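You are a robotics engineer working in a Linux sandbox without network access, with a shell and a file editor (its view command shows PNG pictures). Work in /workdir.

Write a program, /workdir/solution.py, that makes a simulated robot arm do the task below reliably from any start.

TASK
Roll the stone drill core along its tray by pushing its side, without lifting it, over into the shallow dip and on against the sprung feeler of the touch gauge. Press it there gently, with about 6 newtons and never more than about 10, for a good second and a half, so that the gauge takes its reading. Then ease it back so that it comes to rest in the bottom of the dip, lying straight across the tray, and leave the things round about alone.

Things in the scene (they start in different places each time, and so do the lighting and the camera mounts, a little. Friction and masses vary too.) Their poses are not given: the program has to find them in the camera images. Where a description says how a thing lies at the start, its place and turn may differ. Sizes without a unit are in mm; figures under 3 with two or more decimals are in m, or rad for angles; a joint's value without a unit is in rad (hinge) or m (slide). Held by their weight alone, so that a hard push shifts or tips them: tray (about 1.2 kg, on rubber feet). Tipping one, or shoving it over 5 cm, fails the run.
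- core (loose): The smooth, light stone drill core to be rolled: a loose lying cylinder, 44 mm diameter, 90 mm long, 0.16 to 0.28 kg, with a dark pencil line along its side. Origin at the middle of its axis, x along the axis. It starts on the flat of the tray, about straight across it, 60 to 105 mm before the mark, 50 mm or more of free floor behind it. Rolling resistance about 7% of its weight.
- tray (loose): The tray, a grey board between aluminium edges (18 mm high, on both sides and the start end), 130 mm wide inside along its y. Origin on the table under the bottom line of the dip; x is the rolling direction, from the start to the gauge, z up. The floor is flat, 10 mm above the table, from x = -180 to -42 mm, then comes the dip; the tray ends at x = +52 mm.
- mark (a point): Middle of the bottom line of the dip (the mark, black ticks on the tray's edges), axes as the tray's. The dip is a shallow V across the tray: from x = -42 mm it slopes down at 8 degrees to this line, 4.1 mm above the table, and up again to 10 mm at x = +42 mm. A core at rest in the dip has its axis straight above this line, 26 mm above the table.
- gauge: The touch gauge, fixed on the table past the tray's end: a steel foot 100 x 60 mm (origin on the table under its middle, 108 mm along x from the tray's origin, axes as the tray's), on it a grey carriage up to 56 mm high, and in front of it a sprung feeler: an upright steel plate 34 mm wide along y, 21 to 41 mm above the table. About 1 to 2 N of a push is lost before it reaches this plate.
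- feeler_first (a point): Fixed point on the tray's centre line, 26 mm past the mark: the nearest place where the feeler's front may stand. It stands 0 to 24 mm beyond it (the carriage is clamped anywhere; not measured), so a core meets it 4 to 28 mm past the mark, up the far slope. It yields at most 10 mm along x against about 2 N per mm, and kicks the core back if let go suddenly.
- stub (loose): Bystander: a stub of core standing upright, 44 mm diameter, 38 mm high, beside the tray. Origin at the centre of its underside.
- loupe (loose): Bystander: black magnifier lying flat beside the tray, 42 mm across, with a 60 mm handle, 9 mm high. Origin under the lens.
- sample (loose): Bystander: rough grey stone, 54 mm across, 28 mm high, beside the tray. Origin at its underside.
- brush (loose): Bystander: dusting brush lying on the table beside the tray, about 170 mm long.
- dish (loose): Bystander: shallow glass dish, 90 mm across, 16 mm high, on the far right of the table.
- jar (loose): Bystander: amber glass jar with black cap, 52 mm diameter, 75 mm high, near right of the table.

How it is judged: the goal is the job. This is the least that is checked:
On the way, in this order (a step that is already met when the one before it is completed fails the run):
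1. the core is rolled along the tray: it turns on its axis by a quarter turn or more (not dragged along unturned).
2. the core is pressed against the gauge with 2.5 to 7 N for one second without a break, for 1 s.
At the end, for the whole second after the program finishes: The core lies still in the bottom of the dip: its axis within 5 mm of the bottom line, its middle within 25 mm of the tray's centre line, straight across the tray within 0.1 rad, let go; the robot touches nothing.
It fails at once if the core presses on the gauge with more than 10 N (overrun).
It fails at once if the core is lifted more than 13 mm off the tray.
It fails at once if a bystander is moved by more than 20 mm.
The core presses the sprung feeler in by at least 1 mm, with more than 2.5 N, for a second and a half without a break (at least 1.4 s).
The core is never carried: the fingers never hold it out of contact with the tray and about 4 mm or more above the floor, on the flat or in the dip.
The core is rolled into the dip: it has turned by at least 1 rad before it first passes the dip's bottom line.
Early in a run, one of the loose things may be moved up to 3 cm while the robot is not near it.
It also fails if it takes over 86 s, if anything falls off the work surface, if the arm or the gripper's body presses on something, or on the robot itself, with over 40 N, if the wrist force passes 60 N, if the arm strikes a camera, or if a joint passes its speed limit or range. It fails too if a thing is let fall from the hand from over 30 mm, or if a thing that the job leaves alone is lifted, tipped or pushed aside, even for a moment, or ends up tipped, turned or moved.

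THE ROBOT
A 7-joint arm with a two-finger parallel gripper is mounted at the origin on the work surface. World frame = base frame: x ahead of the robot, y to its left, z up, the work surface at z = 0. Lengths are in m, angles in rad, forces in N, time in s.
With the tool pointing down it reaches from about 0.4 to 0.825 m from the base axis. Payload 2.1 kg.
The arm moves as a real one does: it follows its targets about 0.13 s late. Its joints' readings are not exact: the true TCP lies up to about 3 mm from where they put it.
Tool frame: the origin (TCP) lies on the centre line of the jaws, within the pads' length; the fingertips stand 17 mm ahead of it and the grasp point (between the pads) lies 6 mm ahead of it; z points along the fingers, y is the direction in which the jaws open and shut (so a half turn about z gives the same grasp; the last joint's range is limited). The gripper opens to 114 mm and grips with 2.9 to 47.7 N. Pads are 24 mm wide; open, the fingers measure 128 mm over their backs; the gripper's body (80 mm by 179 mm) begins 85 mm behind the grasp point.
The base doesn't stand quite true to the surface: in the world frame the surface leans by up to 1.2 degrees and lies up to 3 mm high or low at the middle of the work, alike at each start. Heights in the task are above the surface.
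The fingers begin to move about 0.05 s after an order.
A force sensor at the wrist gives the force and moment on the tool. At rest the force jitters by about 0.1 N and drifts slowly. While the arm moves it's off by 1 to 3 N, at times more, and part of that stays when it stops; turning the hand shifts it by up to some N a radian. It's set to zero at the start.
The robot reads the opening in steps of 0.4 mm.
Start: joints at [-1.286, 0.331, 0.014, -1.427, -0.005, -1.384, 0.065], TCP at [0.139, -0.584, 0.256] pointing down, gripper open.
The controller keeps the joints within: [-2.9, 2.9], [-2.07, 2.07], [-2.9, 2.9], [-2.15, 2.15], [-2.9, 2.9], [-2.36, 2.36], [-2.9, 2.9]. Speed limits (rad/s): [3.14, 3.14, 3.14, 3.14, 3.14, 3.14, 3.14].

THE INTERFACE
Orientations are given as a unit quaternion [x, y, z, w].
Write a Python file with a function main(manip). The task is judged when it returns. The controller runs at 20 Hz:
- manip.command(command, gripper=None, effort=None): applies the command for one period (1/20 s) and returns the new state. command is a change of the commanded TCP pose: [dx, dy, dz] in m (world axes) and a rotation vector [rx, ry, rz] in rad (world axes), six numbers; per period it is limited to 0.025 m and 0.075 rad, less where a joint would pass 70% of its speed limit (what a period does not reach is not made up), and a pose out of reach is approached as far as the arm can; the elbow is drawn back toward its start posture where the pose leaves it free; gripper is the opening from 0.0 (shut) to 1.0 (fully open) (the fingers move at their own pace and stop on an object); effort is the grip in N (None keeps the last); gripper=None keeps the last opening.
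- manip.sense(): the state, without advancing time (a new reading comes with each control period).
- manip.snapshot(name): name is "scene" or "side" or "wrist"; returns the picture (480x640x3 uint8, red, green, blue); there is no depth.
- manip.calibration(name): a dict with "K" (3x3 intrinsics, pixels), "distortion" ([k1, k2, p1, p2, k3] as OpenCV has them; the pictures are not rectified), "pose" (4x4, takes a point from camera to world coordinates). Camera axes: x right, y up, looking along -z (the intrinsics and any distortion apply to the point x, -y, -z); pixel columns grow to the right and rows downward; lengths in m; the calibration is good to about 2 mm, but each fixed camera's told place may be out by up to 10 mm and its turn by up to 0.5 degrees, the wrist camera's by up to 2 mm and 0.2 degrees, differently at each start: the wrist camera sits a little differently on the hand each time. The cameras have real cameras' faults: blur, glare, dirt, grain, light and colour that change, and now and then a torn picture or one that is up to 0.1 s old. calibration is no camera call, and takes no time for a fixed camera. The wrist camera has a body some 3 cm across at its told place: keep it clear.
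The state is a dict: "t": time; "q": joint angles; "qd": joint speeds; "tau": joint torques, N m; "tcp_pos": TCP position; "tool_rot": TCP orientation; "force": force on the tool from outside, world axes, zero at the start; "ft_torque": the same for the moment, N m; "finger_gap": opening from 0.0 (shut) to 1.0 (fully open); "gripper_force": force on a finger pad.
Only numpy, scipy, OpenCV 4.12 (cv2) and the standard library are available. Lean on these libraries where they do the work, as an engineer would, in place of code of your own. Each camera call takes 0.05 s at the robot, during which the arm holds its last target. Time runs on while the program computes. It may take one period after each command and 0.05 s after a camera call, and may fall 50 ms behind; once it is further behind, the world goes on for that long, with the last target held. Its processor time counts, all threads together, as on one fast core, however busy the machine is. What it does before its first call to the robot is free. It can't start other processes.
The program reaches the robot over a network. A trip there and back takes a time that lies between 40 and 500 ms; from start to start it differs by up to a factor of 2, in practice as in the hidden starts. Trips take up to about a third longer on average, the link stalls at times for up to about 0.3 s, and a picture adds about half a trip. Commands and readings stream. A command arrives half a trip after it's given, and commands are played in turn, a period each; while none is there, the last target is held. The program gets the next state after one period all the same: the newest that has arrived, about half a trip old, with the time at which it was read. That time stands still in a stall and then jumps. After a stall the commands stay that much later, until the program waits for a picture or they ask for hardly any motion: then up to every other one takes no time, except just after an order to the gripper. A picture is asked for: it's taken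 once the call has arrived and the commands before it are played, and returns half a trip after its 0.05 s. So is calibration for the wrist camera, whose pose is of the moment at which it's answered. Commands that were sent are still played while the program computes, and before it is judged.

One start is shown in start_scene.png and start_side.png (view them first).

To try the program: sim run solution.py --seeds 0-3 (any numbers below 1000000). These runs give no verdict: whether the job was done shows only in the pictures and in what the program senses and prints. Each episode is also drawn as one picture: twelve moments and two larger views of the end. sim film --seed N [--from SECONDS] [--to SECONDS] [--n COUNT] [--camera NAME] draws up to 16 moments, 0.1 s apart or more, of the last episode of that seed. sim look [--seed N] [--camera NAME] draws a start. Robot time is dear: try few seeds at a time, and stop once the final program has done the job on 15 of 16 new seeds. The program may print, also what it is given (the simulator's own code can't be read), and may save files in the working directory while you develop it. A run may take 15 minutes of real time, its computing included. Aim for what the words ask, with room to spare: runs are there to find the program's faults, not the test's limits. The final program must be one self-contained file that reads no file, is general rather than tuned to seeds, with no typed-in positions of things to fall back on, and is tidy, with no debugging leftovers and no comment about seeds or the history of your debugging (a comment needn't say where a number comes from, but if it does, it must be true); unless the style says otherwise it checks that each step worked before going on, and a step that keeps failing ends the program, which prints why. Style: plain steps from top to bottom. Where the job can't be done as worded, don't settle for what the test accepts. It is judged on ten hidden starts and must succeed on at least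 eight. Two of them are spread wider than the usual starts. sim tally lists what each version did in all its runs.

View /workdir/start_scene.png

View /workdir/start_side.png

```bash
cd /workdir; ls -la; sim --help; sim run --help; sim look --help; sim film --help; nproc
```

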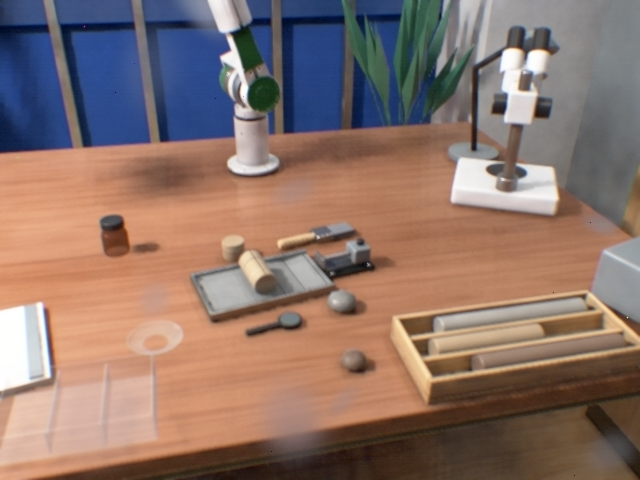

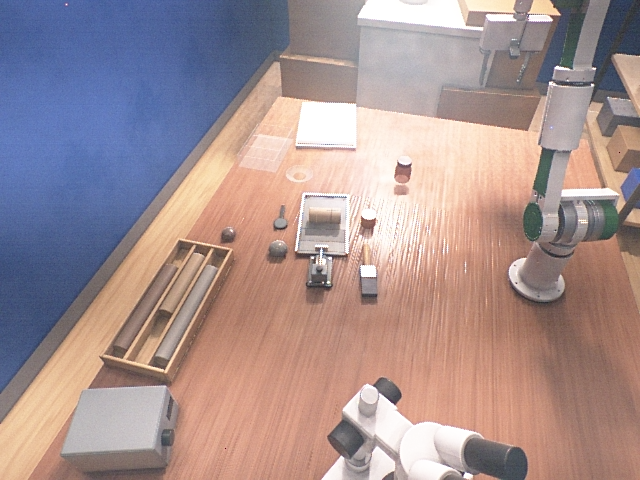

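```text
total 856
drwxr-xr-x  3 agent agent   4096 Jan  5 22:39 .
drwxr-xr-x 23 root  root    4096 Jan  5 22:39 ..
drwxr-xr-x  2 agent agent   4096 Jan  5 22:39 pics
-rw-r--r--  1 agent agent 368652 Jan  1  1970 start_scene.png
-rw-r--r--  1 agent agent 487499 Jan  1  1970 start_side.png
usage: sim [-h] {run,look,film,tally} ...

positional arguments:
  {run,look,film,tally}

options:
  -h, --help            show this help message and exit
usage: sim run [-h] [--seeds SEEDS] [--film] program

positional arguments:
  program

options:
  -h, --help     show this help message and exit
  --seeds SEEDS
  --film
usage: sim look [-h] [--seed SEED] [--camera CAMERA]

options:
  -h, --help       show this help message and exit
  --seed SEED
  --camera CAMERA
usage: sim film [-h] [--seed SEED] [--from START] [--to STOP] [--n N]
                [--camera CAMERA]

options:
  -h, --help       show this help message and exit
  --seed SEED
  --from START
  --to STOP
  --n N
  --camera CAMERA
4
```

```bash
cd /workdir; for s in 1 2 3 4 5 6; do sim look --seed $s; done; sim look --seed 1 --camera wrist; ls pics; python3 -c "import cv2,scipy,matplotlib"
```

```text
picture: /workdir/pics/look_1.png
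picture: /workdir/pics/look_2.png
picture: /workdir/pics/look_3.png
picture: /workdir/pics/look_4.png
picture: /workdir/pics/look_5.png
picture: /workdir/pics/look_6.png
picture: /workdir/pics/look_7.png
look_1.png
look_2.png
look_3.png
look_4.png
look_5.png
look_6.png
look_7.png
Traceback (most recent call last):
  File "<string>", line 1, in <module>
    import cv2,scipy,matplotlib
ModuleNotFoundError: No module named 'matplotlib'
```

```bash
cd /workdir; python3 -c "
import cv2,numpy as np
I=[cv2.imread(f'pics/look_{i}.png') for i in range(1,8)]
print([i.shape for i in I])
cv2.imwrite('m.png',np.vstack([np.hstack(I[0:3]),np.hstack(I[3:6])]))"
```

View /workdir/m.png

View /workdir/pics/look_7.png

```text
[(480, 640, 3), (480, 640, 3), (480, 640, 3), (480, 640, 3), (480, 640, 3), (480, 640, 3), (480, 640, 3)]
```

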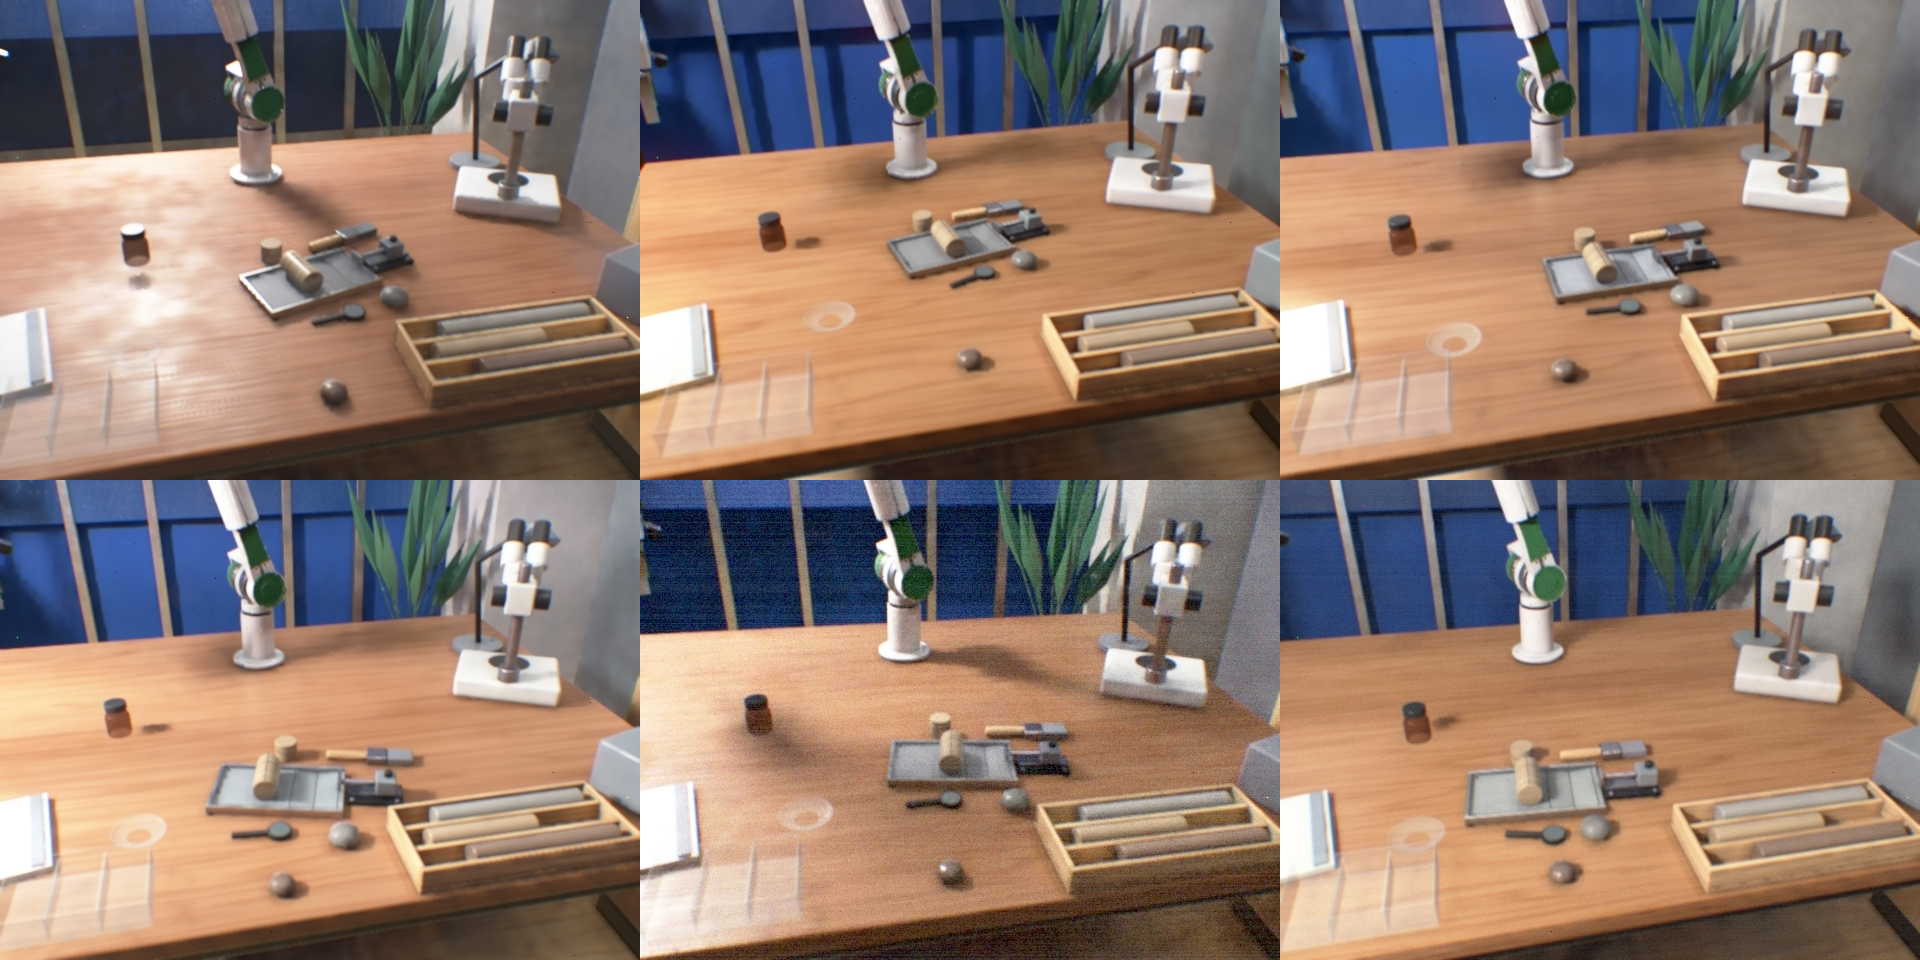

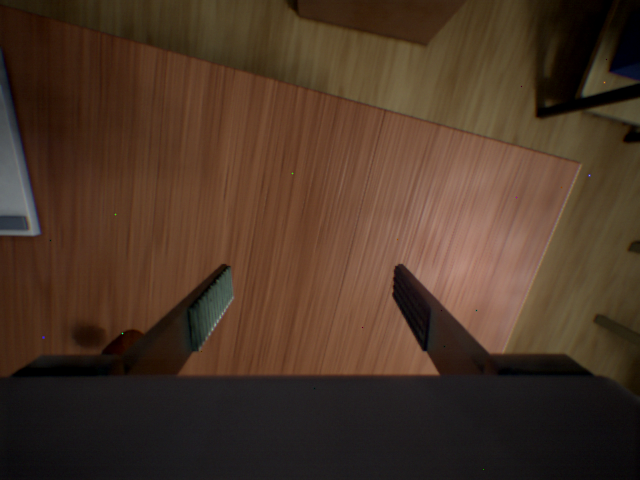

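```bash
cd /workdir; mkdir -p d; cat > p0.py <<'E'
import numpy as np
from scipy.spatial.transform import Rotation as R
def main(m):
    np.set_printoptions(precision=4,suppress=True)
    s=m.sense(); print(s)
    Rt=R.from_quat(s['tool_rot']).as_matrix(); print(Rt)
    for n in ['scene','side','wrist']:
        c=m.calibration(n); print(n,c)
    P=np.array(c['pose']); print(Rt.T@P[:3,:3], Rt.T@(P[:3,3]-s['tcp_pos']))
E
sim run p0.py --seeds 0
```

```text
seed 0: ran (1.57 s)
  peaks (forces smoothed over 0.04 s; joint_speed as a share of its limit): {'wrist_N': 0.31, 'joint_speed': 0.01}
  printed:
    {'t': 0.0, 'q': array([-1.2843,  0.3306,  0.0174, -1.4315, -0.0001, -1.3826,  0.0673]), 'qd': array([-0.0112, -0.0017, -0.0094,  0.0001, -0.0049,  0.0032,  0.0018]), 'tau': array([ -0.3917, -23.6538,  -1.1516,  10.0938,  -0.4319,  -0.2309,
             0.0168]), 'tcp_pos': array([ 0.1428, -0.5815,  0.2534]), 'tool_rot': array([ 0.7853, -0.6191,  0.0003, -0.0031]), 'force': array([0., 0., 0.]), 'ft_torque': array([-0.0015, -0.001 , -0.0023]), 'gripper_force': 0.0, 'finger_gap': 1.0014091949973578}
    [[ 0.2335 -0.9723  0.0044]
     [-0.9723 -0.2335  0.0045]
     [-0.0034 -0.0054 -1.    ]]
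    scene {'K': array([[605.8,   0. , 314.7],
           [  0. , 605.8, 251.4],
           [  0. ,   0. ,   1. ]]), 'distortion': array([0.0078, 0.    , 0.    , 0.    , 0.    ]), 'pose': array([[ 0.1986, -0.5064,  0.8391,  1.5286],
           [ 0.9797,  0.08  , -0.1836, -0.1837],
           [ 0.0258,  0.8586,  0.5121,  0.6679],
           [ 0.    ,  0.    ,  0.    ,  1.    ]])}
    side {'K': array([[431.4   ,   0.    , 329.1467],
           [  0.    , 430.9333, 240.1   ],
           [  0.    ,   0.    ,   1.    ]]), 'distortion': array([-0.0546,  0.0641,  0.0003, -0.    , -0.0207]), 'pose': array([[-0.9774,  0.154 , -0.145 ,  0.3698],
           [-0.2115, -0.7086,  0.6732,  0.7919],
           [ 0.0009,  0.6886,  0.7251,  0.8756],
           [ 0.    ,  0.    ,  0.    ,  1.    ]])}
    wrist {'K': array([[269.6 ,   0.  , 319.18],
           [  0.  , 288.36, 238.22],
           [  0.  ,   0.  ,   1.  ]]), 'distortion': array([0., 0., 0., 0., 0.]), 'pose': array([[-0.9724,  0.2271,  0.0538,  0.1567],
           [-0.2333, -0.9406, -0.2468, -0.6552],
           [-0.0054, -0.2526,  0.9676,  0.4149],
           [ 0.    ,  0.    ,  0.    ,  1.    ]])}
    [[-0.0002  0.9684  0.2493]
     [ 1.      0.0002  0.0001]
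     [ 0.      0.2493 -0.9684]] [ 0.0744  0.0028 -0.1618]
1 run
```

```bash
cd /workdir; for s in 1 2 3 4 5 6; do sim look --seed $s --camera side; done; python3 -c "
import cv2,numpy as np
I=[cv2.imread(f'pics/look_{i}.png') for i in range(8,14)]
cv2.imwrite('m.png',np.vstack([np.hstack(I[0:3]),np.hstack(I[3:6])]))"; ls pics
```

View /workdir/m.png

```text
picture: /workdir/pics/look_8.png
picture: /workdir/pics/look_9.png
picture: /workdir/pics/look_10.png
picture: /workdir/pics/look_11.png
picture: /workdir/pics/look_12.png
picture: /workdir/pics/look_13.png
look_1.png
look_10.png
look_11.png
look_12.png
look_13.png
look_2.png
look_3.png
look_4.png
look_5.png
look_6.png
look_7.png
look_8.png
look_9.png
```

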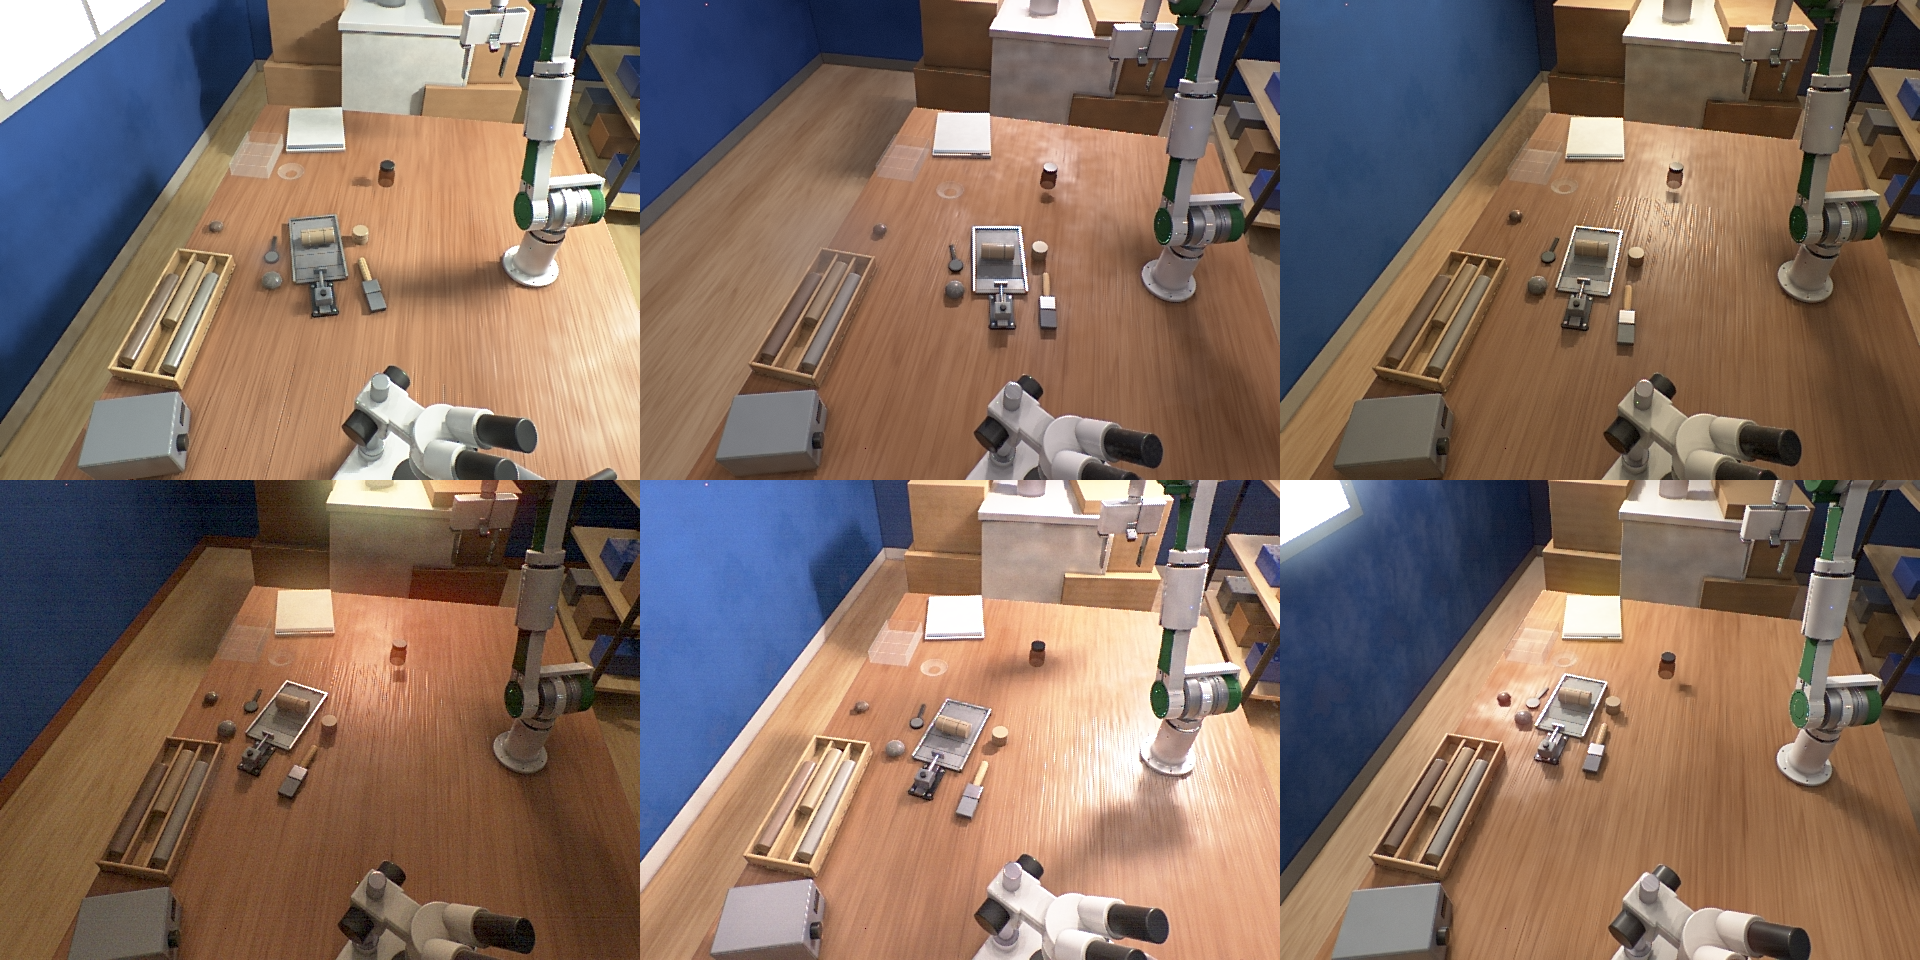

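```bash
cd /workdir; cat > base.py <<'E'
import cv2
import numpy as np
from scipy.spatial.transform import Rotation
cv2.setNumThreads(1)

class View:
    def __init__(self, image, calibration):
        self.image = np.asarray(image, np.float32)
        self.K = np.asarray(calibration["K"], float)
        self.distortion = np.asarray(calibration["distortion"], float)
        pose = np.asarray(calibration["pose"], float)
        self.eye = pose[:3, 3]
        if self.distortion.any():
            self.image = cv2.undistort(self.image, self.K, self.distortion)
        self.P = self.K @ np.diag([1.0, -1, -1]) @ np.linalg.inv(pose)[:3]
    def pixels(self, pts):
        h = pts @ self.P[:, :3].T + self.P[:, 3]
        return h[..., :2] / h[..., 2:]
    def sample(self, pts):
        return cv2.remap(self.image, self.pixels(pts).astype(np.float32), None, cv2.INTER_LINEAR, borderMode=cv2.BORDER_REPLICATE)

def warmth(rgb):
    return np.log((rgb[..., 0] + 12) / (rgb[..., 2] + 12))

def coarse(views):
    cell = 0.006
    xs, ys = np.arange(0.2, 1.0, cell), np.arange(-0.6, 0.6, cell)
    X, Y = np.meshgrid(xs, ys)
    grid = np.dstack([X, Y, np.full_like(X, 0.012)])
    grey = 0
    for v in views:
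        w = warmth(cv2.GaussianBlur(v.sample(grid), (0, 0), 0.7))
        table = (cv2.medianBlur(np.clip(w * 100 + 60, 0, 255).astype(np.uint8), 61) - 60.0) / 100
        grey = grey + np.clip((table - w) / (0.6 * np.median(w)), 0, 1).astype(np.float32)
    u, v = np.meshgrid(*[np.arange(-33, 34) * cell] * 2)
    best = (-1,)
    for yaw in np.radians(np.arange(0, 360, 5)):
        x = u * np.cos(yaw) + v * np.sin(yaw); y = v * np.cos(yaw) - u * np.sin(yaw)
        inside = ((x > -0.186) & (x < 0.052) & (abs(y) < 0.071)) | ((x > 0) & (x < 0.158) & (abs(y) < 0.03))
        ring = cv2.dilate(inside.astype(np.uint8), cv2.getStructuringElement(cv2.MORPH_ELLIPSE,(11, 11))).astype(bool) & ~inside
        inside &= ~((abs(x + 0.083) < 0.035) & (abs(y) < 0.045))
        T = (inside / inside.sum() - ring / ring.sum()).astype(np.float32)
        _, s, _, (i, j) = cv2.minMaxLoc(cv2.matchTemplate(grey / len(views), T, cv2.TM_CCORR))
        best = max(best, (s, xs[i + 33], ys[j + 33], yaw))
    return best, grey
E
cat > t0.py <<'E'
from base import *
import time
sc=dict(K=[[605.8,0,314.7],[0,605.8,251.4],[0,0,1]],distortion=[.0078,0,0,0,0],pose=[[0.1986,-0.5064,0.8391,1.5286],[0.9797,0.08,-0.1836,-0.1837],[0.0258,0.8586,0.5121,0.6679],[0,0,0,1]])
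sd=dict(K=[[431.4,0,329.1],[0,430.9,240.1],[0,0,1]],distortion=[-0.0546,0.0641,0.0003,0,-0.0207],pose=[[-0.9774,0.154,-0.145,0.3698],[-0.2115,-0.7086,0.6732,0.7919],[0.0009,0.6886,0.7251,0.8756],[0,0,0,1]])
G=[]
for i in range(1,7):
    a=View(cv2.imread(f'pics/look_{i}.png')[...,::-1],sc);b=View(cv2.imread(f'pics/look_{i+7}.png')[...,::-1],sd)
    t=time.time();r,g=coarse([a,b]);print(np.round(r,3),np.round(coarse([a])[0],3),np.round(coarse([b])[0],3),time.time()-t);G.append(g)
E
python3 t0.py
```

```text
[0.625 0.542 0.084 1.833] [0.676 0.53  0.09  1.833] [0.828 0.554 0.078 1.92 ] 0.19488024711608887
[0.452 0.434 0.096 1.745] [0.562 0.404 0.108 1.833] [0.731 0.44  0.096 1.833] 0.20040416717529297
[0.426 0.572 0.126 1.658] [0.634 0.518 0.138 1.658] [0.798 0.572 0.126 1.658] 0.1625230312347412
[0.538 0.668 0.042 1.309] [0.766 0.65  0.012 1.309] [0.717 0.674 0.048 1.396] 0.17314910888671875
[0.659 0.584 0.102 1.396] [0.706 0.566 0.09  1.396] [0.838 0.59  0.108 1.396] 0.17228436470031738
[0.511 0.656 0.006 1.484] [ 0.657  0.638 -0.03   1.484] [0.692 0.662 0.006 1.484] 0.17928647994995117
```

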